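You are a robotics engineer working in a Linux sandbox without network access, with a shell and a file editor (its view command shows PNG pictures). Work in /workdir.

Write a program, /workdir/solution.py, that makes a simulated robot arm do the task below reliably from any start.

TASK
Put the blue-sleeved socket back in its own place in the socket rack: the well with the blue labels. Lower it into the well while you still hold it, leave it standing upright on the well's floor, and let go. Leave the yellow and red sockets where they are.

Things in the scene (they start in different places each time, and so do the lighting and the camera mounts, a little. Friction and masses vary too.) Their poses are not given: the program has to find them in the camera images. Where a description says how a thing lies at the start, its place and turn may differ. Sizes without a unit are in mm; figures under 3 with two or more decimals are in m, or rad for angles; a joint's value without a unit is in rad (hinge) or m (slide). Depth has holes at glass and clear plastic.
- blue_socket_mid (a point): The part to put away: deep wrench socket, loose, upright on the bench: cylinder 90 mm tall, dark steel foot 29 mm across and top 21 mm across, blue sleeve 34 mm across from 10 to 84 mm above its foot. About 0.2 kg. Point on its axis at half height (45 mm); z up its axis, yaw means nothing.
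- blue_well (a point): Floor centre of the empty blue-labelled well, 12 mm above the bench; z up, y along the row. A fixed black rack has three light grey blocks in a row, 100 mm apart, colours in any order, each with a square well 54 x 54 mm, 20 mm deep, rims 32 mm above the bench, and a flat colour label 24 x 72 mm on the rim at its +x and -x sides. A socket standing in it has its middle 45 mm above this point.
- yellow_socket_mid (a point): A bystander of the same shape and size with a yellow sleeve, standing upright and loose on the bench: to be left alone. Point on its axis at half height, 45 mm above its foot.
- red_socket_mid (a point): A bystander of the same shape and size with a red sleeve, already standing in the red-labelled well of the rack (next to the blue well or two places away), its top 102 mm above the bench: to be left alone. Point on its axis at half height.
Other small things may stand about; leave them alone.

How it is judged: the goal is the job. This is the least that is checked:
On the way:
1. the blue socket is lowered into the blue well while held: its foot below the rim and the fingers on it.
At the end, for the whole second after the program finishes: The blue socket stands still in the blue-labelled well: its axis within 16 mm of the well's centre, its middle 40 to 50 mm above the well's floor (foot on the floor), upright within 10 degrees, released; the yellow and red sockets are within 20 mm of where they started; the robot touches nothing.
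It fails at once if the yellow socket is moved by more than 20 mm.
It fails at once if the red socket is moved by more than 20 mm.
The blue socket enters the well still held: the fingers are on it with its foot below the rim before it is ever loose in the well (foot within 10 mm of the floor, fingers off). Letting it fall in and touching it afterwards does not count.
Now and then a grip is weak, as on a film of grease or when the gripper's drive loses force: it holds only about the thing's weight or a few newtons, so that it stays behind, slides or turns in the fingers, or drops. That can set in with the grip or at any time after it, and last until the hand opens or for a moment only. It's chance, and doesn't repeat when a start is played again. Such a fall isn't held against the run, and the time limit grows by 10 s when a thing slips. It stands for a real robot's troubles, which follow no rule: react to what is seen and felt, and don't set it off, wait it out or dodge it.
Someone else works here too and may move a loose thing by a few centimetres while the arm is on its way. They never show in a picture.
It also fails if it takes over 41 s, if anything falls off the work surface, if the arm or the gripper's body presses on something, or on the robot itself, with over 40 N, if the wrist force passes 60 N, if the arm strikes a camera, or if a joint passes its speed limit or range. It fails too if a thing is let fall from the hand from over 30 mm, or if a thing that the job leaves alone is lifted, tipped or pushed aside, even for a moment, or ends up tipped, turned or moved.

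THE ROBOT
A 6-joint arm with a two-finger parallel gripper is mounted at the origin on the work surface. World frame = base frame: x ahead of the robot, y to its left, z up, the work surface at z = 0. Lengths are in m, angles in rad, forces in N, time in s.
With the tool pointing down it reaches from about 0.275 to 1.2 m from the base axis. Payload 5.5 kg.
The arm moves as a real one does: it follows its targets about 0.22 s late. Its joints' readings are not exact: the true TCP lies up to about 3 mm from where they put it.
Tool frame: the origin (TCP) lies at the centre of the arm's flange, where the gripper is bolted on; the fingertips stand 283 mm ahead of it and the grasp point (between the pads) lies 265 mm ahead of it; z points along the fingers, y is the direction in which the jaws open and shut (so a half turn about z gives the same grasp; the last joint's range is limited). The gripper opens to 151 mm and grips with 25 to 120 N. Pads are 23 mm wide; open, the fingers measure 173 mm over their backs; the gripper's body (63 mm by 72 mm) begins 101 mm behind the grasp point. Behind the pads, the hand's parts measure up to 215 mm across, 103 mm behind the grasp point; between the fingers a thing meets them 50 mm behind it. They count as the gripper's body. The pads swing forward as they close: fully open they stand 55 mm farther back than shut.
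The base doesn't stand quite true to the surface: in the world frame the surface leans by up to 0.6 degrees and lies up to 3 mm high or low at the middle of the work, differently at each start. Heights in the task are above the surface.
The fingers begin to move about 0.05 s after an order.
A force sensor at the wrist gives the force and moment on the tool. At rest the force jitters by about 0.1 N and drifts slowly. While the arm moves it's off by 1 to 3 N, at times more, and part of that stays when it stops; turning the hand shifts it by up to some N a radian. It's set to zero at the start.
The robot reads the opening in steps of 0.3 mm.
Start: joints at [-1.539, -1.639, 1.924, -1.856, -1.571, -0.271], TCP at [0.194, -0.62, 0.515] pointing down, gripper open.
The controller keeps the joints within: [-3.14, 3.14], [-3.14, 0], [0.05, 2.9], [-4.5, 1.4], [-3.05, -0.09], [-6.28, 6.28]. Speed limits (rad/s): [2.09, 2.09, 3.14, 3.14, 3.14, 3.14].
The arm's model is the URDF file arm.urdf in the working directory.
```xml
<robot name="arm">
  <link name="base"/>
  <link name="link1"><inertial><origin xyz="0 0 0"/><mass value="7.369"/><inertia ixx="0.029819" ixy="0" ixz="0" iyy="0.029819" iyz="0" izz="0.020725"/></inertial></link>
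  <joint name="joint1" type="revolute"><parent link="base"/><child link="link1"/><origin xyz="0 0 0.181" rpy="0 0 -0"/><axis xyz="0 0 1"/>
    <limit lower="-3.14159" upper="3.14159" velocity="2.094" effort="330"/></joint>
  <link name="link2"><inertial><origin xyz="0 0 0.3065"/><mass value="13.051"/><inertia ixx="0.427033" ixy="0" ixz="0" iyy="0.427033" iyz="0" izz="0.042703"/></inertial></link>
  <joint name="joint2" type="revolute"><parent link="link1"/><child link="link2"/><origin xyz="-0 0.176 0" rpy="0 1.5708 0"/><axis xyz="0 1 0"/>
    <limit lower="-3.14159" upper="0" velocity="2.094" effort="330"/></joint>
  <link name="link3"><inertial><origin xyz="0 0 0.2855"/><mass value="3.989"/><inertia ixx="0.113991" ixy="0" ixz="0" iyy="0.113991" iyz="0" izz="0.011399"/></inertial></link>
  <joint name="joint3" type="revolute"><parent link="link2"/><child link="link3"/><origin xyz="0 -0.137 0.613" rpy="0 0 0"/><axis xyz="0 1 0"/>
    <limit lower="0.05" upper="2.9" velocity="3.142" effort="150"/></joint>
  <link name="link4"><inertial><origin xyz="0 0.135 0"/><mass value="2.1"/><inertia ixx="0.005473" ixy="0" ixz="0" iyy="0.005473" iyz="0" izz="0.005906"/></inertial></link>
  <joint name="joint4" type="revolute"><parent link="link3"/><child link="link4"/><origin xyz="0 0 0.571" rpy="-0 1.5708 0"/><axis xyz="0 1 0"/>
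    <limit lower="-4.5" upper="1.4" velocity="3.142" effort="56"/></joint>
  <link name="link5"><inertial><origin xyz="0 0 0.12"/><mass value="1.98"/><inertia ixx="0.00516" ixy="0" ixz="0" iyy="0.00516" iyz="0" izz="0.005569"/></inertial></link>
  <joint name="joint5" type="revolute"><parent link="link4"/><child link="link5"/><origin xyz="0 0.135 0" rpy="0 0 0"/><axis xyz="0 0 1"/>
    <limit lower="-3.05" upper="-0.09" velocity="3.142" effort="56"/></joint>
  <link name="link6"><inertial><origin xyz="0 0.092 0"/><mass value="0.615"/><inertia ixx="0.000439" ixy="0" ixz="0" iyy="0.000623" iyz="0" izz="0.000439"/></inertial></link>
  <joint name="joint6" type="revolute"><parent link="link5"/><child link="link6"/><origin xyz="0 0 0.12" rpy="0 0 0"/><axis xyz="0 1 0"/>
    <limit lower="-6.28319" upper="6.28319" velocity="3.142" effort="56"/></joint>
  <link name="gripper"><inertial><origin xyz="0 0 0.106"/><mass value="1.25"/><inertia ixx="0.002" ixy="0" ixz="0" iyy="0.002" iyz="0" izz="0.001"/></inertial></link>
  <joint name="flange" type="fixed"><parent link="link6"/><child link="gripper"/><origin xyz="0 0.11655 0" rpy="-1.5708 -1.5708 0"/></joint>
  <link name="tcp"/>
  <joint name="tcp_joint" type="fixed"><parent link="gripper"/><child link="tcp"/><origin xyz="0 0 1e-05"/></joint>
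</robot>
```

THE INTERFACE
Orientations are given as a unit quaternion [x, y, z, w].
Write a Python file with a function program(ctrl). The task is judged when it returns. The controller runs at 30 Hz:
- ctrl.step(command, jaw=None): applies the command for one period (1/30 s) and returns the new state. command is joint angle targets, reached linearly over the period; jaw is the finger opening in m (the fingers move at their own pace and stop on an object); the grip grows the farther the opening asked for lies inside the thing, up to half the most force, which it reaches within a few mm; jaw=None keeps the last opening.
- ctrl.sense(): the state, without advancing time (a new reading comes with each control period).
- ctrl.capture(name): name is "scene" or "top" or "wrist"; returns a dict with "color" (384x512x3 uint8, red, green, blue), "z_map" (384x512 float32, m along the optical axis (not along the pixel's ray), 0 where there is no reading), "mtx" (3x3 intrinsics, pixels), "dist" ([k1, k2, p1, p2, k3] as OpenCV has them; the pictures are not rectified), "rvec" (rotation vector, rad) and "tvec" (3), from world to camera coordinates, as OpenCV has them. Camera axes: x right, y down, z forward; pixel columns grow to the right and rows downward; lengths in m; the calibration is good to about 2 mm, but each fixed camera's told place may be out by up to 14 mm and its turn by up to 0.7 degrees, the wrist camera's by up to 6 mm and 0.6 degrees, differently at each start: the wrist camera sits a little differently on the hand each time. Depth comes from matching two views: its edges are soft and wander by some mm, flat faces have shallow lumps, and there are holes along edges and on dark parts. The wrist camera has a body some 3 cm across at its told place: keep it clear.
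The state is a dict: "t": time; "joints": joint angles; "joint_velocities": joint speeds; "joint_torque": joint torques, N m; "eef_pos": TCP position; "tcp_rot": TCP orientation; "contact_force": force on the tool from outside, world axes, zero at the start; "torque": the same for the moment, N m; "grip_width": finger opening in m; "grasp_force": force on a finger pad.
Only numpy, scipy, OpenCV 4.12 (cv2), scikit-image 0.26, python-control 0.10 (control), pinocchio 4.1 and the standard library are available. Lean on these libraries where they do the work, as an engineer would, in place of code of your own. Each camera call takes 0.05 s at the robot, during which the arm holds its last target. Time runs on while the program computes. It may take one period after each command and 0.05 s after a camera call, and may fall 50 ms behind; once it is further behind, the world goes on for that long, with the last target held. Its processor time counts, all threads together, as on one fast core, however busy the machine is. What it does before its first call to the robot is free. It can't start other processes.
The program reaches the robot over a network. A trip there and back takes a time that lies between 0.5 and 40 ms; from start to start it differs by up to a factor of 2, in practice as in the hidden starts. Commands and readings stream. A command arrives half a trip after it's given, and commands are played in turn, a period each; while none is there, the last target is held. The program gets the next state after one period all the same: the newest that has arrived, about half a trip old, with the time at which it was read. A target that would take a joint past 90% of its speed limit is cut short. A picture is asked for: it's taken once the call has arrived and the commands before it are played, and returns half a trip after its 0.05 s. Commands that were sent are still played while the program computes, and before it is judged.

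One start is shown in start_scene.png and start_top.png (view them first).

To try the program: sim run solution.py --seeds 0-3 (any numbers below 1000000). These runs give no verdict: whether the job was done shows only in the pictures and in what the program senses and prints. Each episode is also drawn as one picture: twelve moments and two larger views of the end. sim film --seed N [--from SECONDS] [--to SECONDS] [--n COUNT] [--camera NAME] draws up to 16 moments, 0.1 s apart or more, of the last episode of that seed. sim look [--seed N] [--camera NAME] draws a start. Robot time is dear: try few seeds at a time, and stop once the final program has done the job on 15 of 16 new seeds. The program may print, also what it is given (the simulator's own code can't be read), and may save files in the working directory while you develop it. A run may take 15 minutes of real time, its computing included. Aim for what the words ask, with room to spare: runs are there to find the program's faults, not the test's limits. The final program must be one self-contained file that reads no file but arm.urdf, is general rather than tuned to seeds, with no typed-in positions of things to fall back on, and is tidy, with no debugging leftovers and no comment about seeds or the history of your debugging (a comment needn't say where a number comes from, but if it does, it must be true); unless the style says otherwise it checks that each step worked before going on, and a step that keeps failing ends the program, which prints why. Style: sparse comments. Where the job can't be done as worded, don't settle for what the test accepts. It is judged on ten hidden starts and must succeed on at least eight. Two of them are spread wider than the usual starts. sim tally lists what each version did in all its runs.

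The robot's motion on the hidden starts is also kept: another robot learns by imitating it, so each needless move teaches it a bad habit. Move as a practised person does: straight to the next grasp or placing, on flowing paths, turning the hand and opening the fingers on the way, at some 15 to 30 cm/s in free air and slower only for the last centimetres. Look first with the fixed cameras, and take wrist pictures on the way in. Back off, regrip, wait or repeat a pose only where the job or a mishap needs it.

View /workdir/start_scene.png

View /workdir/start_top.png

```bash
cd /workdir; ls -la; sim --help; sim run --help; sim look --help; sim film --help; nproc
```

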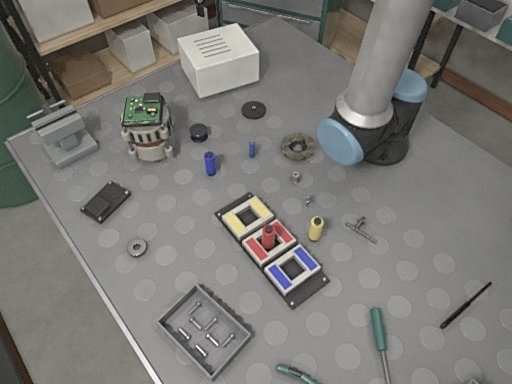

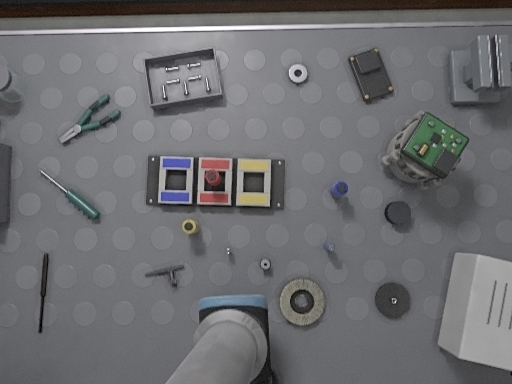

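```text
total 552
drwxr-xr-x  3 agent agent   4096 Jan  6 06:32 .
drwxr-xr-x 23 root  root    4096 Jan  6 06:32 ..
-rw-r--r--  1 agent agent   2861 Jan  1  1970 arm.urdf
drwxr-xr-x  2 agent agent   4096 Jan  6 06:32 pics
-rw-r--r--  1 agent agent 297443 Jan  1  1970 start_scene.png
-rw-r--r--  1 agent agent 247906 Jan  1  1970 start_top.png
usage: sim [-h] {run,look,film,tally} ...

positional arguments:
  {run,look,film,tally}

options:
  -h, --help            show this help message and exit
usage: sim run [-h] [--seeds SEEDS] [--film] program

positional arguments:
  program

options:
  -h, --help     show this help message and exit
  --seeds SEEDS
  --film
usage: sim look [-h] [--seed SEED] [--camera CAMERA]

options:
  -h, --help       show this help message and exit
  --seed SEED
  --camera CAMERA
usage: sim film [-h] [--seed SEED] [--from START] [--to STOP] [--n N]
                [--camera CAMERA]

options:
  -h, --help       show this help message and exit
  --seed SEED
  --from START
  --to STOP
  --n N
  --camera CAMERA
4
```

```bash
cd /workdir; mkdir -p dev; cat > dev/grab.py <<'E'
import numpy as np, pickle, time, os
def program(ctrl):
    d={}
    s=ctrl.sense(); d['s']=s
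    for n in ('top','scene','wrist'):
        d[n]=ctrl.capture(n); print(n, ctrl.sense()['t'])
    print(s)
    for n in ('top','scene','wrist'):
        print(n,{k:v for k,v in d[n].items() if k not in('color','z_map')})
    pickle.dump(d,open('/workdir/dev/g_%d.pkl'%(time.time()*1000),'wb'))
E
sim run dev/grab.py --seeds 0-5; ls dev pics
```

```text
seed 0: ran (1.51 s)
  peaks (forces smoothed over 0.04 s; joint_speed as a share of its limit): {'wrist_N': 0.05, 'joint_speed': 0.0}
  printed:
    top 0.0583
    scene 0.125
    wrist 0.2
    {'t': 0.0, 'joints': array([-1.53900148, -1.63870063,  1.92420268, -1.85629951, -1.57080036,
           -0.27100377]), 'joint_velocities': array([ 0.00088688, -0.00013101, -0.00130246, -0.00062285, -0.00076495,
           -0.00043482]), 'joint_torque': array([-1.46730203e-01, -3.99761856e+01, -4.72348739e+01, -4.58050136e+00,
           -1.29473114e-02,  1.68133629e-02]), 'eef_pos': array([ 0.19382112, -0.62044502,  0.51520941]), 'tcp_rot': array([ 8.05665149e-01, -5.92371224e-01, -1.24021392e-06,  1.68834016e-06]), 'contact_force': array([0., 0., 0.]), 'torque': array([-7.98158269e-05, -1.12303418e-03,  6.79335057e-04]), 'grasp_force': 0.0, 'grip_width': 0.150699}
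    top {'mtx': array([[460.4392312 ,   0.        , 255.45496564],
           [  0.        , 460.4392312 , 188.96261526],
           [  0.        ,   0.        ,   1.        ]]), 'dist': array([-0.00432169,  0.        ,  0.        ,  0.        ,  0.        ]), 'rvec': array([ 2.15689582, -2.18561657,  0.09888597]), 'tvec': array([-0.0637417 ,  0.51802351,  1.16801551])}
    scene {'mtx': array([[405.7607788 ,   0.        , 256.6780592 ],
           [  0.        , 405.7607788 , 191.91438448],
           [  0.        ,   0.        ,   1.        ]]), 'dist': array([0.00751429, 0.        , 0.        , 0.        , 0.        ]), 'rvec': array([ 0.92092826,  2.66825941, -0.80259749]), 'tvec': array([ 0.41365868, -0.1745963 ,  1.37607128])}
    wrist {'mtx': array([[372.6844593 ,   0.        , 256.36764473],
           [  0.        , 372.6844593 , 195.19699491],
           [  0.        ,   0.        ,   1.        ]]), 'dist': array([0.02013253, 0.        , 0.        , 0.        , 0.        ]), 'rvec': array([-0.45857714,  3.01237647,  0.51567732]), 'tvec': array([0.01536163, 0.54644939, 0.67634963])}
seed 1: ran (1.51 s)
  peaks (forces smoothed over 0.04 s; joint_speed as a share of its limit): {'wrist_N': 0.04, 'joint_speed': 0.0}
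  printed:
    top 0.0583
    scene 0.1333
    wrist 0.2
    {'t': 0.0, 'joints': array([-1.53899979, -1.63869896,  1.92420025, -1.85630129, -1.57079978,
           -0.27099905]), 'joint_velocities': array([-9.53965108e-05,  2.12612903e-04, -1.24428388e-03, -4.38650979e-05,
            5.52868320e-04,  9.08087700e-04]), 'joint_torque': array([ 3.98564992e-01, -4.05158714e+01, -4.71204840e+01, -4.55584254e+00,
            5.96188016e-02,  3.92466750e-02]), 'eef_pos': array([ 0.19382228, -0.62044613,  0.51521021]), 'tcp_rot': array([ 8.05664250e-01, -5.92372447e-01, -2.22103434e-07,  2.51121140e-06]), 'contact_force': array([0., 0., 0.]), 'torque': array([0.01301661, 0.00867724, 0.0049048 ]), 'grasp_force': 0.0, 'grip_width': 0.150699}
    top {'mtx': array([[460.4392312 ,   0.        , 255.45496564],
           [  0.        , 460.4392312 , 188.96261526],
           [  0.        ,   0.        ,   1.        ]]), 'dist': array([-0.00432169,  0.        ,  0.        ,  0.        ,  0.        ]), 'rvec': array([ 2.14675681, -2.19064998,  0.09793366]), 'tvec': array([-0.03628053,  0.50435628,  1.18151827])}
    scene {'mtx': array([[405.7607788 ,   0.        , 256.6780592 ],
           [  0.        , 405.7607788 , 191.91438448],
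           [  0.        ,   0.        ,   1.        ]]), 'dist': array([0.00751429, 0.        , 0.        , 0.        , 0.        ]), 'rvec': array([ 0.95909859,  2.64688674, -0.80805892]), 'tvec': array([ 0.41193002, -0.20723899,  1.3361881 ])}
    wrist {'mtx': array([[372.6844593 ,   0.        , 256.36764473],
           [  0.        , 372.6844593 , 195.19699491],
           [  0.        ,   0.        ,   1.        ]]), 'dist': array([0.02013253, 0.        , 0.        , 0.        , 0.        ]), 'rvec': array([-0.45857717,  3.01237646,  0.51567757]), 'tvec': array([0.01535671, 0.54645012, 0.67634424])}
seed 2: ran (1.53 s)
  peaks (forces smoothed over 0.04 s; joint_speed as a share of its limit): {'wrist_N': 0.04, 'joint_speed': 0.0}
  printed:
    top 0.0667
    scene 0.15
    wrist 0.225
    {'t': 0.0, 'joints': array([-1.53899713, -1.63869886,  1.92420146, -1.85629968, -1.57080178,
           -0.27099761]), 'joint_velocities': array([-0.00060792, -0.00065741,  0.00059552,  0.00057943,  0.00111159,
           -0.00111594]), 'joint_torque': array([-2.72506431e-01, -3.99593149e+01, -4.72565643e+01, -4.58552904e+00,
           -1.53182391e-02, -3.04174195e-02]), 'eef_pos': array([ 0.19382369, -0.62044513,  0.51520914]), 'tcp_rot': array([ 8.05664615e-01, -5.92371951e-01, -1.91137941e-06,  1.98159494e-06]), 'contact_force': array([0., 0., 0.]), 'torque': array([-0.00019982,  0.00189103,  0.00142601]), 'grasp_force': 0.0, 'grip_width': 0.150699}
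    top {'mtx': array([[460.4392312 ,   0.        , 255.45496564],
           [  0.        , 460.4392312 , 188.96261526],
           [  0.        ,   0.        ,   1.        ]]), 'dist': array([-0.00432169,  0.        ,  0.        ,  0.        ,  0.        ]), 'rvec': array([ 2.19033161, -2.15958449,  0.13272499]), 'tvec': array([-0.07568286,  0.52023489,  1.18784166])}
    scene {'mtx': array([[405.7607788 ,   0.        , 256.6780592 ],
           [  0.        , 405.7607788 , 191.91438448],
           [  0.        ,   0.        ,   1.        ]]), 'dist': array([0.00751429, 0.        , 0.        , 0.        , 0.        ]), 'rvec': array([ 0.95027155,  2.66645225, -0.82923322]), 'tvec': array([ 0.43132045, -0.19918969,  1.36295787])}
    wrist {'mtx': array([[372.6844593 ,   0.        , 256.36764473],
           [  0.        , 372.6844593 , 195.19699491],
           [  0.        ,   0.        ,   1.        ]]), 'dist': array([0.02013253, 0.        , 0.        , 0.        , 0.        ]), 'rvec': array([-0.45857682,  3.01237657,  0.51567732]), 'tvec': array([0.01535319, 0.546461  , 0.6763394 ])}
seed 3: ran (1.51 s)
  peaks (forces smoothed over 0.04 s; joint_speed as a share of its limit): {'wrist_N': 0.08, 'joint_speed': 0.0}
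  printed:
    top 0.0583
    scene 0.1333
    wrist 0.2
    {'t': 0.0, 'joints': array([-1.53899908, -1.63869915,  1.92419954, -1.85630003, -1.57079739,
           -0.27100024]), 'joint_velocities': array([-0.00083532,  0.00042113,  0.00037284,  0.00044765, -0.00021104,
           -0.00065843]), 'joint_torque': array([-4.83931356e-01, -4.03811116e+01, -4.71964047e+01, -4.52447571e+00,
           -2.06740936e-02, -6.08838671e-03]), 'eef_pos': array([ 0.193823  , -0.62044597,  0.51521065]), 'tcp_rot': array([ 8.05664814e-01, -5.92371680e-01,  6.06737952e-07,  1.63091362e-06]), 'contact_force': array([0., 0., 0.]), 'torque': array([-0.01024725,  0.001605  ,  0.00781174]), 'grasp_force': 0.0, 'grip_width': 0.150699}
    top {'mtx': array([[460.4392312 ,   0.        , 255.45496564],
           [  0.        , 460.4392312 , 188.96261526],
           [  0.        ,   0.        ,   1.        ]]), 'dist': array([-0.00432169,  0.        ,  0.        ,  0.        ,  0.        ]), 'rvec': array([ 2.20240072, -2.15131011,  0.07873336]), 'tvec': array([-0.06158951,  0.49100289,  1.19866572])}
    scene {'mtx': array([[405.7607788 ,   0.        , 256.6780592 ],
           [  0.        , 405.7607788 , 191.91438448],
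           [  0.        ,   0.        ,   1.        ]]), 'dist': array([0.00751429, 0.        , 0.        , 0.        , 0.        ]), 'rvec': array([ 0.95416143,  2.67451027, -0.82782346]), 'tvec': array([ 0.44044565, -0.19701825,  1.35382807])}
    wrist {'mtx': array([[372.6844593 ,   0.        , 256.36764473],
           [  0.        , 372.6844593 , 195.19699491],
           [  0.        ,   0.        ,   1.        ]]), 'dist': array([0.02013253, 0.        , 0.        , 0.        , 0.        ]), 'rvec': array([-0.45857735,  3.01237653,  0.51567743]), 'tvec': array([0.0153593 , 0.54645182, 0.67634697])}
seed 4: ran (1.51 s)
  peaks (forces smoothed over 0.04 s; joint_speed as a share of its limit): {'wrist_N': 0.03, 'joint_speed': 0.0}
  printed:
    top 0.0583
    scene 0.1333
    wrist 0.2
    {'t': 0.0, 'joints': array([-1.53899929, -1.63869887,  1.92420079, -1.85629836, -1.57079956,
           -0.27100017]), 'joint_velocities': array([-0.00017906,  0.00032886,  0.00025543, -0.00084881, -0.00020698,
            0.00025555]), 'joint_torque': array([ 3.29944884e-01, -4.06934666e+01, -4.71333114e+01, -4.54216662e+00,
           -2.82428753e-02, -2.31569798e-02]), 'eef_pos': array([ 0.1938226 , -0.62044557,  0.51520944]), 'tcp_rot': array([ 8.05664733e-01, -5.92371791e-01, -1.23820443e-06,  1.04039196e-06]), 'contact_force': array([0., 0., 0.]), 'torque': array([ 0.00181778, -0.00339986,  0.01590967]), 'grasp_force': 0.0, 'grip_width': 0.150699}
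    top {'mtx': array([[460.4392312 ,   0.        , 255.45496564],
           [  0.        , 460.4392312 , 188.96261526],
           [  0.        ,   0.        ,   1.        ]]), 'dist': array([-0.00432169,  0.        ,  0.        ,  0.        ,  0.        ]), 'rvec': array([ 2.16868856, -2.15592979,  0.09447521]), 'tvec': array([-0.05101636,  0.50919633,  1.18229667])}
    scene {'mtx': array([[405.7607788 ,   0.        , 256.6780592 ],
           [  0.        , 405.7607788 , 191.91438448],
           [  0.        ,   0.        ,   1.        ]]), 'dist': array([0.00751429, 0.        , 0.        , 0.        , 0.        ]), 'rvec': array([ 0.96970466,  2.62671325, -0.84869942]), 'tvec': array([ 0.39116861, -0.18273113,  1.39059486])}
    wrist {'mtx': array([[372.6844593 ,   0.        , 256.36764473],
           [  0.        , 372.6844593 , 195.19699491],
           [  0.        ,   0.        ,   1.        ]]), 'dist': array([0.02013253, 0.        , 0.        , 0.        , 0.        ]), 'rvec': array([-0.45857715,  3.01237654,  0.51567733]), 'tvec': array([0.01535564, 0.54644754, 0.6763433 ])}
seed 5: ran (1.5 s)
  peaks (forces smoothed over 0.04 s; joint_speed as a share of its limit): {'wrist_N': 0.04, 'joint_speed': 0.0}
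  printed:
    top 0.0583
    scene 0.125
    wrist 0.1917
    {'t': 0.0, 'joints': array([-1.53899897, -1.63870074,  1.92420046, -1.85630269, -1.57079908,
           -0.27100241]), 'joint_velocities': array([ 4.17418462e-05,  1.06392072e-03, -5.85873423e-04, -1.07271263e-03,
           -2.47007511e-04,  1.00023231e-04]), 'joint_torque': array([-2.57343782e-01, -3.99270736e+01, -4.73346416e+01, -4.55466756e+00,
           -5.86361904e-02,  1.96354436e-02]), 'eef_pos': array([ 0.19382286, -0.62044547,  0.51521135]), 'tcp_rot': array([ 8.05665490e-01, -5.92370761e-01,  9.69371412e-07,  3.46451441e-06]), 'contact_force': array([0., 0., 0.]), 'torque': array([-0.01531132, -0.00538516, -0.00130627]), 'grasp_force': 0.0, 'grip_width': 0.150699}
    top {'mtx': array([[460.4392312 ,   0.        , 255.45496564],
           [  0.        , 460.4392312 , 188.96261526],
           [  0.        ,   0.        ,   1.        ]]), 'dist': array([-0.00432169,  0.        ,  0.        ,  0.        ,  0.        ]), 'rvec': array([ 2.15595511, -2.20204035,  0.11050986]), 'tvec': array([-0.05706439,  0.50173785,  1.17115859])}
    scene {'mtx': array([[405.7607788 ,   0.        , 256.6780592 ],
           [  0.        , 405.7607788 , 191.91438448],
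           [  0.        ,   0.        ,   1.        ]]), 'dist': array([0.00751429, 0.        , 0.        , 0.        , 0.        ]), 'rvec': array([ 0.87110678,  2.68627941, -0.8178924 ]), 'tvec': array([ 0.45846757, -0.15909932,  1.35239346])}
    wrist {'mtx': array([[372.6844593 ,   0.        , 256.36764473],
           [  0.        , 372.6844593 , 195.19699491],
           [  0.        ,   0.        ,   1.        ]]), 'dist': array([0.02013253, 0.        , 0.        , 0.        , 0.        ]), 'rvec': array([-0.45857691,  3.01237652,  0.51567741]), 'tvec': array([0.01535639, 0.54646045, 0.67634301])}
6 run
dev:
g_1799217206003.pkl
g_1799217206064.pkl
g_1799217206097.pkl
g_1799217206176.pkl
g_1799217212788.pkl
g_1799217213315.pkl
grab.py

pics:
```

```bash
cd /workdir; cat > dev/v.py <<'E'
import pickle,glob,cv2,numpy as np
from scipy.spatial.transform import Rotation as Ro
fs=sorted(glob.glob('dev/g_*.pkl'))
rows=[]
for f in fs:
    d=pickle.load(open(f,'rb'))
    rows.append(np.hstack([d[n]['color'][...,::-1] for n in('top','scene','wrist')]))
cv2.imwrite('dev/a.png',np.vstack(rows[:3]));cv2.imwrite('dev/b.png',np.vstack(rows[3:]))
s=d['s'];Rt=Ro.from_quat(s['tcp_rot']).as_matrix()
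for n in('top','scene','wrist'):
    c=d[n];R=cv2.Rodrigues(c['rvec'])[0];p=-R.T@c['tvec'];print(n,p,R[2])
print(Rt.T@(p-s['eef_pos']),'\n',Rt.T@R.T,'\n',Rt)
out=[]
for n in('top','scene','wrist'):
    c=d[n];R=cv2.Rodrigues(c['rvec'])[0];K=c['mtx']
    u,v=np.meshgrid(np.arange(512),np.arange(384));z=c['z_map']
    P=(np.stack([(u-K[0,2])/K[0,0]*z,(v-K[1,2])/K[0,0]*z,z],-1)-c['tvec'])@R
    im=cv2.applyColorMap(np.clip((P[...,2]+.02)/.14*255,0,255).astype('u1'),cv2.COLORMAP_TURBO);im[z==0]=0
    out.append(im)
cv2.imwrite('dev/c.png',np.hstack(out))
E
python3 dev/v.py
```

View /workdir/dev/a.png

View /workdir/dev/b.png

View /workdir/dev/c.png

```text
top [ 0.39128405 -0.05488147  1.21263946] [ 0.09136969 -0.01070015 -0.99575955]
scene [0.91396244 0.43615    1.01927377] [-0.34608761 -0.44389947 -0.82654499]
wrist [ 0.23517232 -0.70216656  0.45601625] [-0.09935787  0.31749634 -0.94303981]
[ 0.09033303 -0.01509983  0.05919554] 
 [[-5.92376886e-04 -9.43037755e-01 -3.32685200e-01]
 [ 9.99999754e-01 -6.83900599e-04  1.58009266e-04]
 [-3.76532311e-04 -3.32685024e-01  9.43037928e-01]] 
 [[ 2.98193764e-01 -9.54505358e-01 -2.54257588e-06]
 [-9.54505358e-01 -2.98193764e-01 -6.73093396e-06]
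 [ 5.66653226e-06  4.43402484e-06 -1.00000000e+00]]
```

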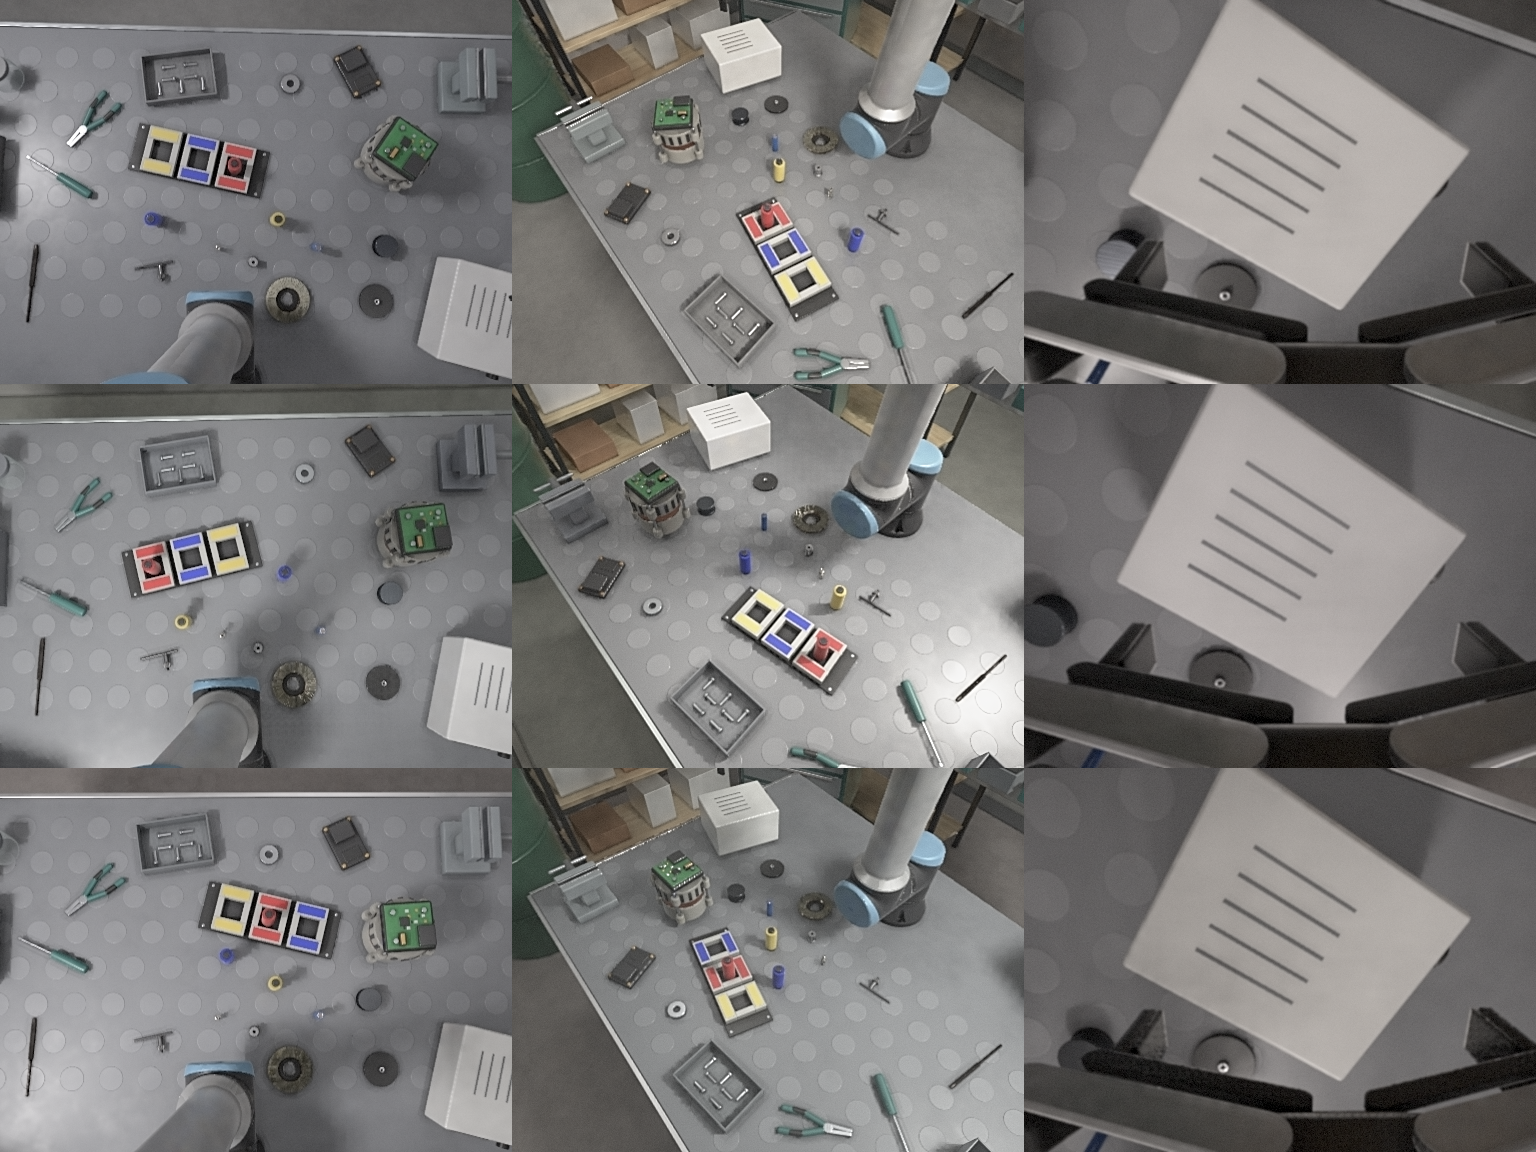

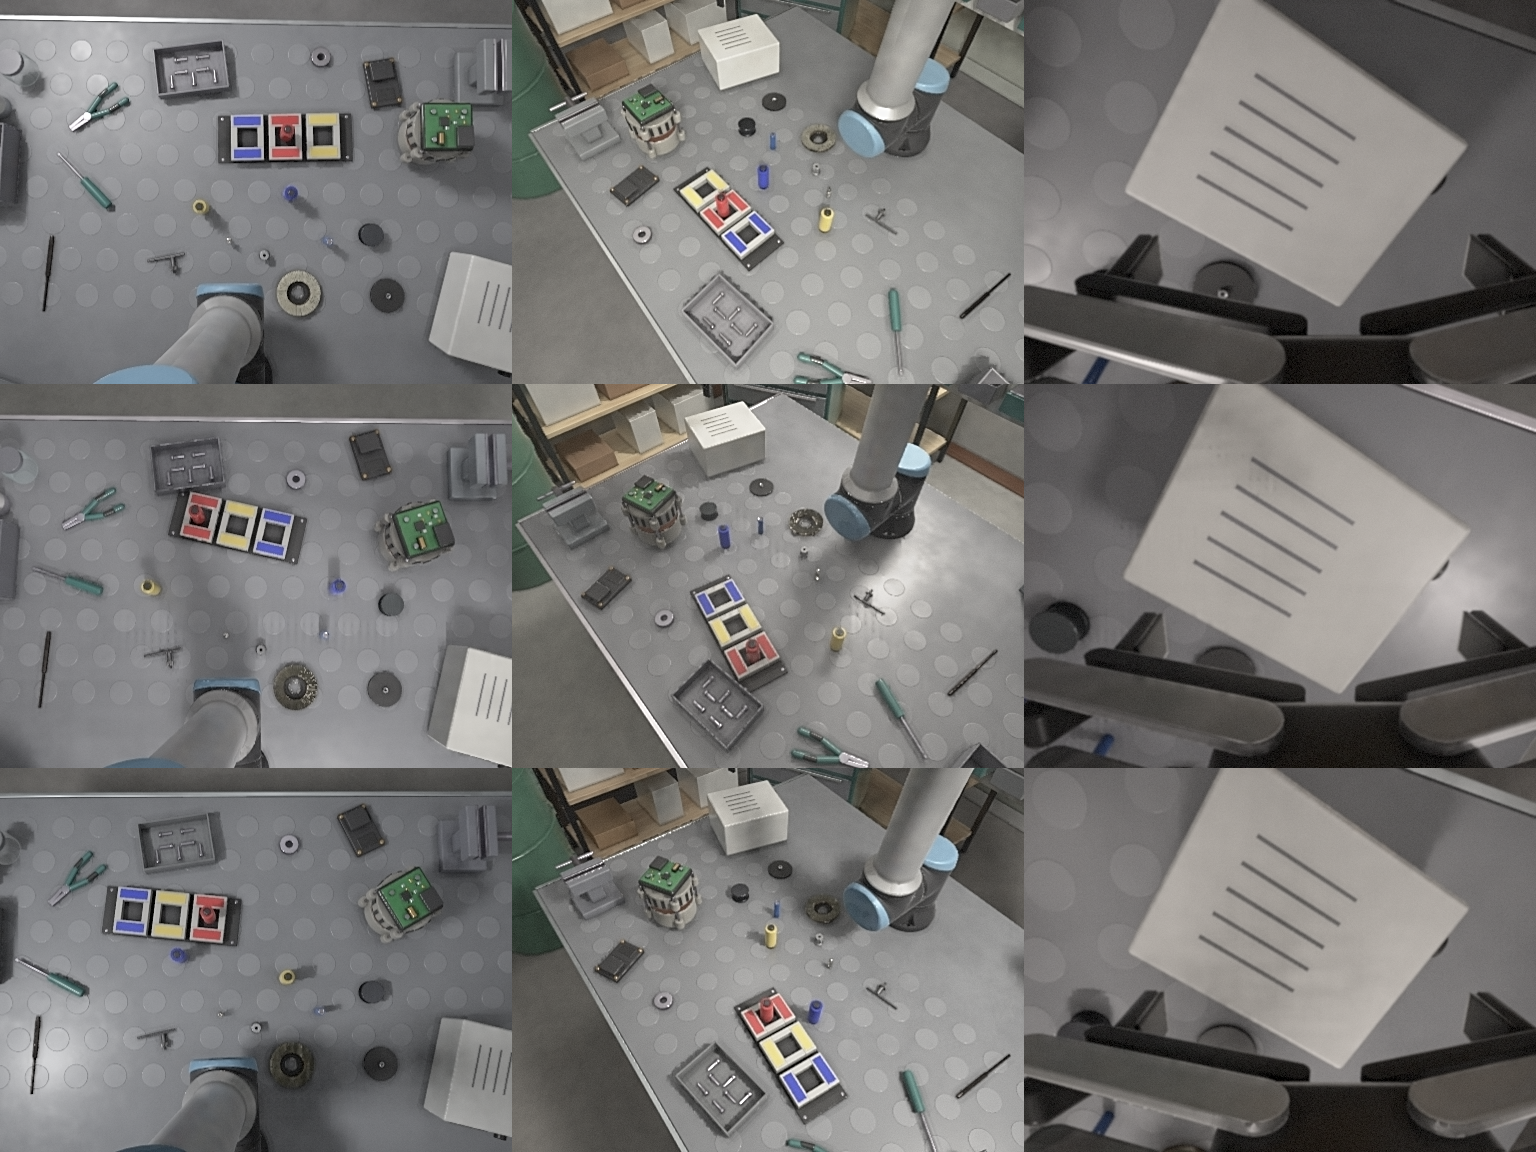

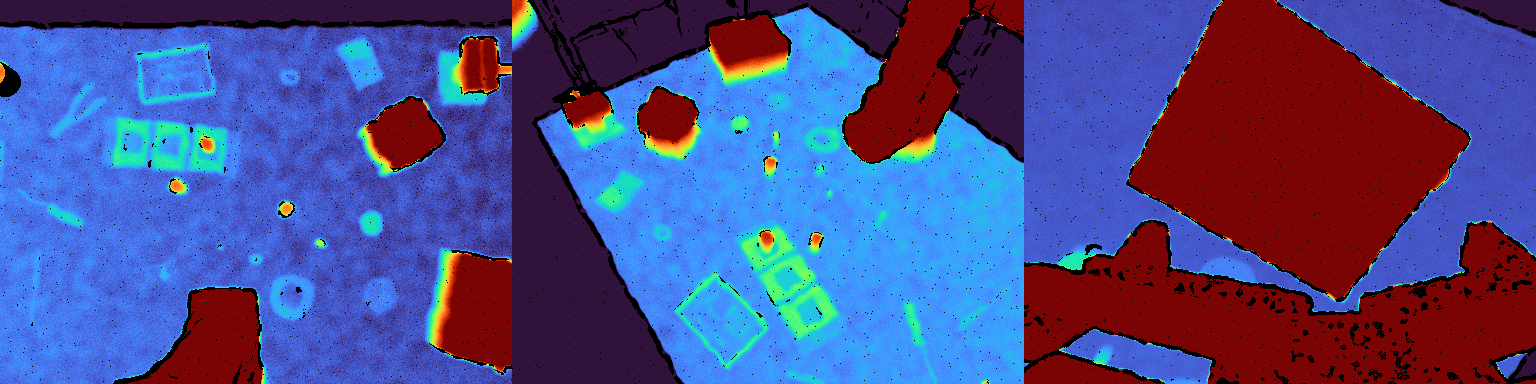

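```bash
cd /workdir; cat > dev/v2.py <<'E'
import pickle,glob,cv2,numpy as np
fs=sorted(glob.glob('dev/g_*.pkl'))
rows=[]
for f in fs:
    d=pickle.load(open(f,'rb'));r=[]
    for n in('top','scene'):
        c=d[n];im=c['color'];hsv=cv2.cvtColor(im,cv2.COLOR_RGB2HSV)
        R=cv2.Rodrigues(c['rvec'])[0];K=c['mtx']
        u,v=np.meshgrid(np.arange(512),np.arange(384));z=c['z_map']
        P=(np.stack([(u-K[0,2])/K[0,0]*z,(v-K[1,2])/K[0,0]*z,z],-1)-c['tvec'])@R
        m=((hsv[...,0]>98)&(hsv[...,0]<135)&(hsv[...,1]>90)&(hsv[...,2]>40)).astype('u1')
        N,L,st,ce=cv2.connectedComponentsWithStats(m)
        for i in range(1,N):
            k=(L==i)&(z>0)
            if k.sum()>15 and abs(np.median(P[k][:,2])-.05)<.06: print(n,st[i,4],np.median(hsv[k],0),np.median(im[k],0),np.median(P[k],0).round(3),np.percentile(P[k][:,2],90).round(3))
        r.append(cv2.resize(im[100:290,100:360,::-1],None,fx=3,fy=3,interpolation=cv2.INTER_CUBIC))
    rows.append(np.hstack(r));print()
cv2.imwrite('dev/a.png',np.vstack([rows[4],rows[5]]))
E
python3 dev/v2.py
```

View /workdir/dev/a.png

```text
top 211 [118. 134. 167.] [ 79.  85. 167.] [0.64  0.074 0.042] 0.045
top 212 [118. 131. 169.] [ 82.  88. 169.] [0.555 0.093 0.041] 0.045
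top 104 [118. 108. 116.] [ 66.  69. 116.] [0.436 0.189 0.081] 0.09
scene 38 [110.  100.  129.5] [ 77.   96.  129.5] [ 0.359 -0.214  0.011] 0.031
scene 173 [118. 118. 153.] [ 78.  83. 153.] [0.432 0.209 0.044] 0.075
scene 146 [119.  114.  187.5] [104.  108.  187.5] [0.539 0.106 0.026] 0.029
scene 163 [118. 120. 186.] [ 99. 104. 186.] [0.625 0.089 0.027] 0.03

top 210 [118. 135. 191.] [ 90.  99. 191.] [0.59  0.134 0.028] 0.032
top 209 [118. 134. 196.] [ 94. 102. 196.] [0.506 0.114 0.028] 0.032
top 56 [117.  103.  125.5] [ 75.5  80.  125.5] [ 0.496 -0.111  0.069] 0.077
scene 34 [111. 106.  79.] [48. 57. 79.] [ 0.37  -0.224  0.018] 0.034
scene 169 [118. 120. 111.] [ 58.  61. 111.] [ 0.522 -0.127  0.042] 0.07
scene 156 [118. 121. 199.] [107. 112. 199.] [0.521 0.099 0.024] 0.026
scene 179 [118. 119. 201.] [108. 114. 201.] [0.606 0.118 0.022] 0.025

top 220 [118. 139. 177.] [ 81.  89. 177.] [ 0.634 -0.216  0.037] 0.041
top 221 [118. 134. 181.] [ 86.  92. 181.] [ 0.55  -0.193  0.039] 0.042
top 92 [118. 102. 131.] [ 76.   79.5 131. ] [0.515 0.002 0.085] 0.094
scene 110 [118. 119. 163.] [ 89.  94. 163.] [ 0.528 -0.198  0.035] 0.039
scene 115 [118. 119. 166.] [ 89.  95. 166.] [ 0.614 -0.216  0.035] 0.038
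scene 107 [118. 103. 134.] [ 78.  82. 134.] [0.504 0.013 0.072] 0.091

top 205 [118. 129. 177.] [ 87.  94. 177.] [ 0.67  -0.023  0.04 ] 0.044
top 206 [118.  130.  174.5] [ 84.   91.  174.5] [ 0.584 -0.026  0.039] 0.042
top 88 [118. 104. 111.] [ 66.  69. 111.] [ 0.479 -0.137  0.084] 0.095
scene 39 [109. 100. 132.] [ 81. 100. 132.] [ 0.369 -0.225  0.025] 0.039
scene 178 [118. 128. 163.] [ 82.  89. 163.] [ 0.492 -0.12   0.052] 0.078
scene 155 [118. 131. 179.] [ 89.  96. 179.] [ 0.588 -0.015  0.029] 0.032
scene 160 [118. 132. 183.] [ 91.  99. 183.] [ 0.675 -0.011  0.03 ] 0.033

top 201 [118. 131. 166.] [ 80.  86. 166.] [ 0.662 -0.105  0.017] 0.021
top 203 [118. 129. 175.] [ 88.  94. 175.] [ 0.577 -0.085  0.02 ] 0.024
top 57 [118. 100. 142.] [ 86.  90. 142.] [ 0.468 -0.249  0.066] 0.074
scene 101 [119. 102. 105.] [ 62.  64. 105.] [ 0.483 -0.251  0.067] 0.09
scene 109 [119. 110. 172.] [ 98. 102. 172.] [ 0.578 -0.085  0.044] 0.046
scene 118 [119. 110. 164.] [ 93.  96. 164.] [ 0.663 -0.103  0.042] 0.045

top 217 [118.  138.  166.5] [ 77.   84.  166.5] [0.672 0.246 0.03 ] 0.034
top 217 [118. 130. 171.] [ 84.  91. 171.] [0.585 0.257 0.029] 0.033
top 97 [118. 100. 117.] [ 71.  75. 117.] [0.504 0.124 0.075] 0.084
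scene 32 [110. 103. 106.] [ 62.   75.5 106. ] [ 0.37  -0.233  0.033] 0.047
scene 163 [118. 114. 121.] [ 66.  70. 121.] [0.518 0.13  0.061] 0.09
scene 217 [118. 126. 190.] [ 96. 103. 190.] [0.586 0.253 0.039] 0.042
scene 239 [118. 128. 190.] [ 95. 102. 190.] [0.673 0.244 0.038] 0.04
```

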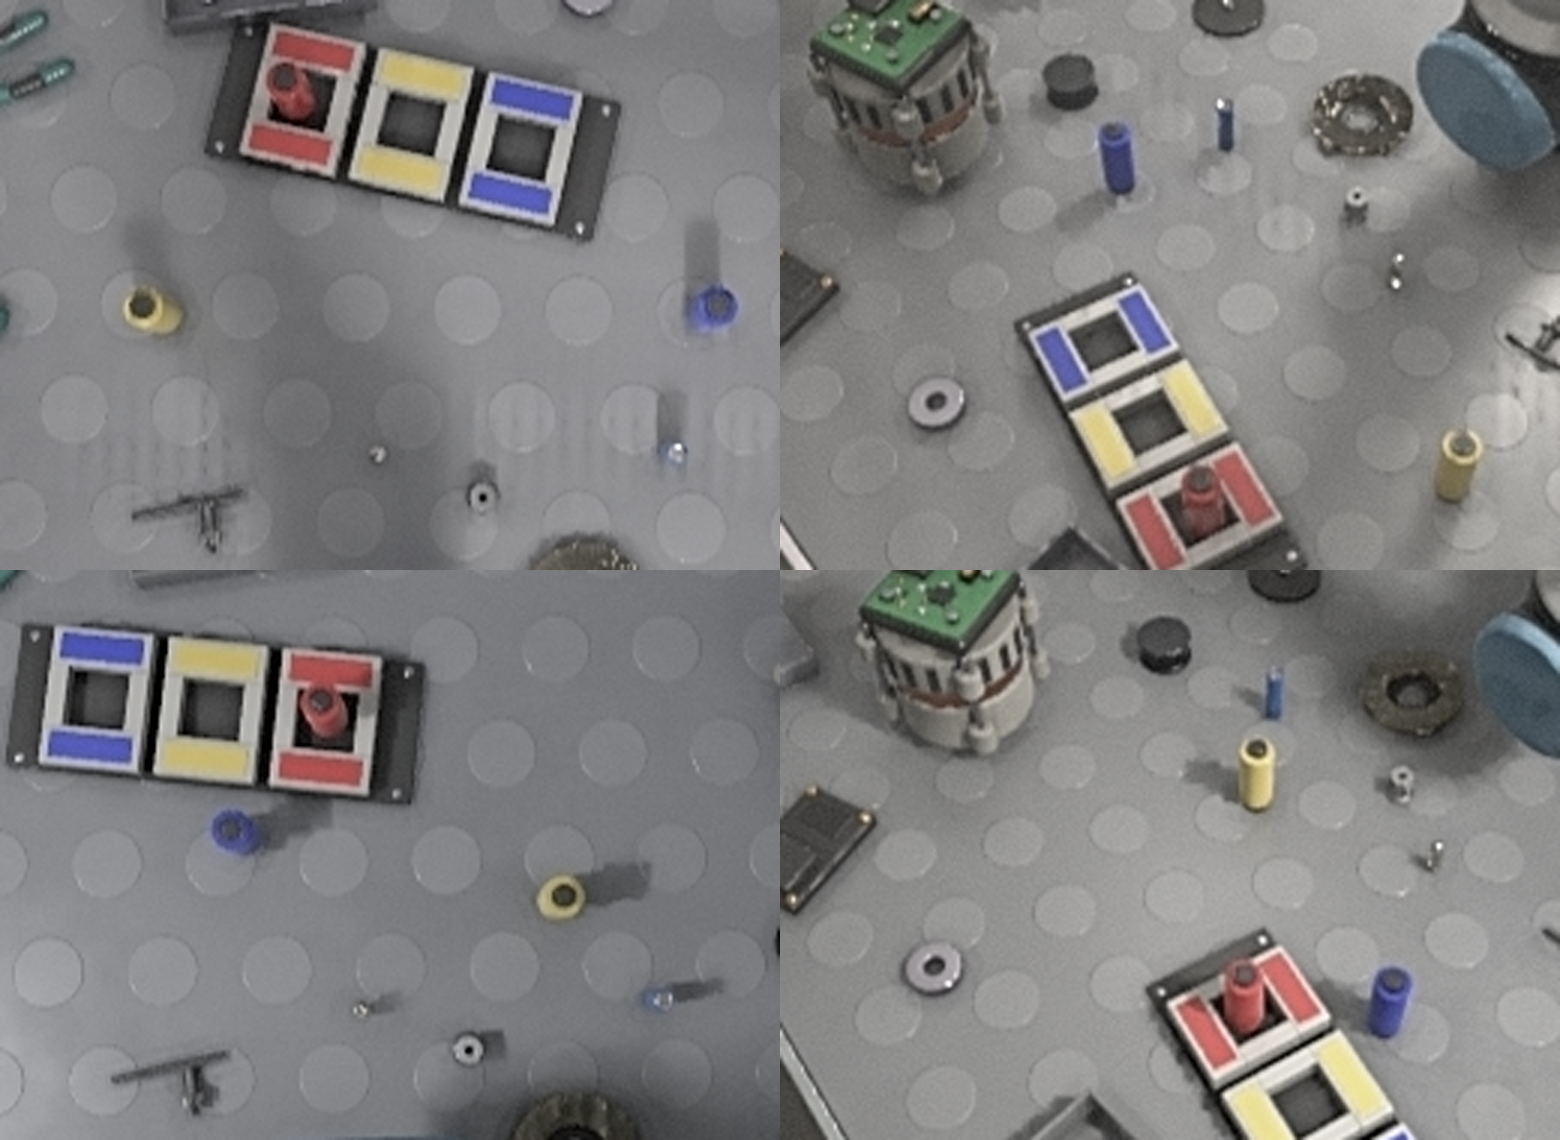

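```bash
cd /workdir; cat > dev/rec.py <<'E'

class _Rec:
    def __init__(s,c): s.c=c; s.log=[]; s.pics=[]
    def sense(s): return s.c.sense()
    def step(s,q,jaw=None):
        r=s.c.step(q,jaw=jaw); s.log.append((np.array(q),jaw,r)); return r
    def capture(s,n):
        t=s.c.sense(); p=s.c.capture(n); s.pics.append((n,t,s.c.sense(),p)); return p
_program=program
def program(ctrl):
    import pickle,time,os,traceback
    r=_Rec(ctrl)
    try: _program(r)
    except Exception: print(traceback.format_exc())
    f='/workdir/dev/r_%d.pkl'%(time.time()*1000%1e8)
    print('end t',ctrl.sense()['t'],f)
    pickle.dump((r.log,r.pics),open(f,'wb'))
E
cat > dev/ex0.py <<'E'
import numpy as np, cv2, pinocchio as pin
M=pin.buildModelFromUrdf('arm.urdf');D=M.createData();F=M.getFrameId('tcp')
def ik(q,p,R):
    q=q.copy()
    for _ in range(10):
        J=pin.computeFrameJacobian(M,D,q,F,pin.LOCAL_WORLD_ALIGNED);T=pin.updateFramePlacement(M,D,F)
        e=np.r_[p-T.translation,pin.log3(R@T.rotation.T)]
        q+=np.linalg.solve(J,e)
    return q
def down(y): return np.array([[np.cos(y),np.sin(y),0],[np.sin(y),-np.cos(y),0],[0,0,-1]])
def blobs(c):
    hsv=cv2.cvtColor(c['color'],cv2.COLOR_RGB2HSV);R=cv2.Rodrigues(c['rvec'])[0];K=c['mtx']
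    u,v=np.meshgrid(np.arange(512),np.arange(384));z=c['z_map']
    P=(np.stack([(u-K[0,2])/K[0,0]*z,(v-K[1,2])/K[0,0]*z,z],-1)-c['tvec'])@R
    m=((hsv[...,0]>113)&(hsv[...,0]<125)&(hsv[...,1]>80)&(hsv[...,2]>30)).astype('u1')
    N,L,st,ce=cv2.connectedComponentsWithStats(m)
    return [P[(L==i)&(z>0)] for i in range(1,N) if st[i,4]>40]
def program(ctrl):
    s=ctrl.sense();q=s['joints'].copy()
    b=sorted([np.median(x,0) for x in blobs(ctrl.capture('top'))],key=lambda p:p[2]);print(b)
    well=(b[0]+b[1])/2;so=b[2]
    cur=np.r_[s['eef_pos']-[0,0,.265],np.arctan2(-.9545,.298)]
    def go(t,T,jaw=None,every=0):
        nonlocal cur,q
        t=np.array(t);n=int(T*30)
        for i in range(1,n+1):
            a=i/n;a=a*a*(3-2*a);x=cur+(t-cur)*a
            q=ik(q,x[:3]+[0,0,.265],down(x[3]));ctrl.step(q,jaw)
            if every and i%every==0: ctrl.capture('wrist')
        cur=t
    go([*so[:2],.25,0],3.5,.08,20);go(cur,.6);ctrl.capture('wrist')
    go([*so[:2],.14,0],1);go(cur,.6);c=ctrl.capture('wrist')
    P=np.vstack(blobs(c));P=P[(np.linalg.norm(P[:,:2]-so[:2],axis=1)<.04)&(P[:,2]>.075)]
    so=(np.percentile(P,3,0)+np.percentile(P,97,0))/2;print(so)
    go([*so[:2],.062,0],1,None,10);go(cur,.6);ctrl.capture('wrist')
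    go(cur,1.2,0.02);ctrl.capture('wrist')
    go([*so[:2],.19,0],1,None,15);go(cur,.5);ctrl.capture('wrist')
    go([*well[:2],.19,0],1.5,None,15);go([*well[:2],.115,0],1,None,15);go(cur,.6)
    for n in('wrist','top','scene'):ctrl.capture(n)
E
cat dev/ex0.py dev/rec.py > dev/t.py; sim run dev/t.py --seeds 1; ls pics
cat > dev/sheet.py <<'E'
import pickle,sys,cv2,numpy as np
log,pics=pickle.load(open(sys.argv[1],'rb'))
a,b=(int(sys.argv[2]),int(sys.argv[3])) if len(sys.argv)>2 else (0,99)
ims=[]
for i,(n,s0,s1,p) in list(enumerate(pics))[a:b]:
    im=p['color'][...,::-1].copy();cv2.putText(im,'%d %.2f'%(i,s1['t']),(5,20),0,.7,(0,255,0),2);ims.append(im)
while len(ims)%4: ims.append(ims[0]*0)
cv2.imwrite('dev/a.png',np.vstack([np.hstack(ims[i:i+4]) for i in range(0,len(ims),4)]))
E
python3 dev/sheet.py $(ls -t dev/r_*|head -1) 2 22
```

View /workdir/dev/a.png

```text
seed 1: ran (16.12 s, 0.05 s of it while the program computed)
  peaks (forces smoothed over 0.04 s; joint_speed as a share of its limit): {'wrist_N': 11.73, 'joint_speed': 0.23}
  printed:
    [array([0.5059765 , 0.11382236, 0.02815848]), array([0.59049854, 0.13431482, 0.02825747]), array([ 0.50146121, -0.11570451,  0.06724834])]
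    [ 0.50873771 -0.13484982  0.08494917]
    end t 14.8167 /workdir/dev/r_17395841.pkl
seed 1 drawn, picture: /workdir/pics/film_7_1.png
1 run
film_7_1.png
```

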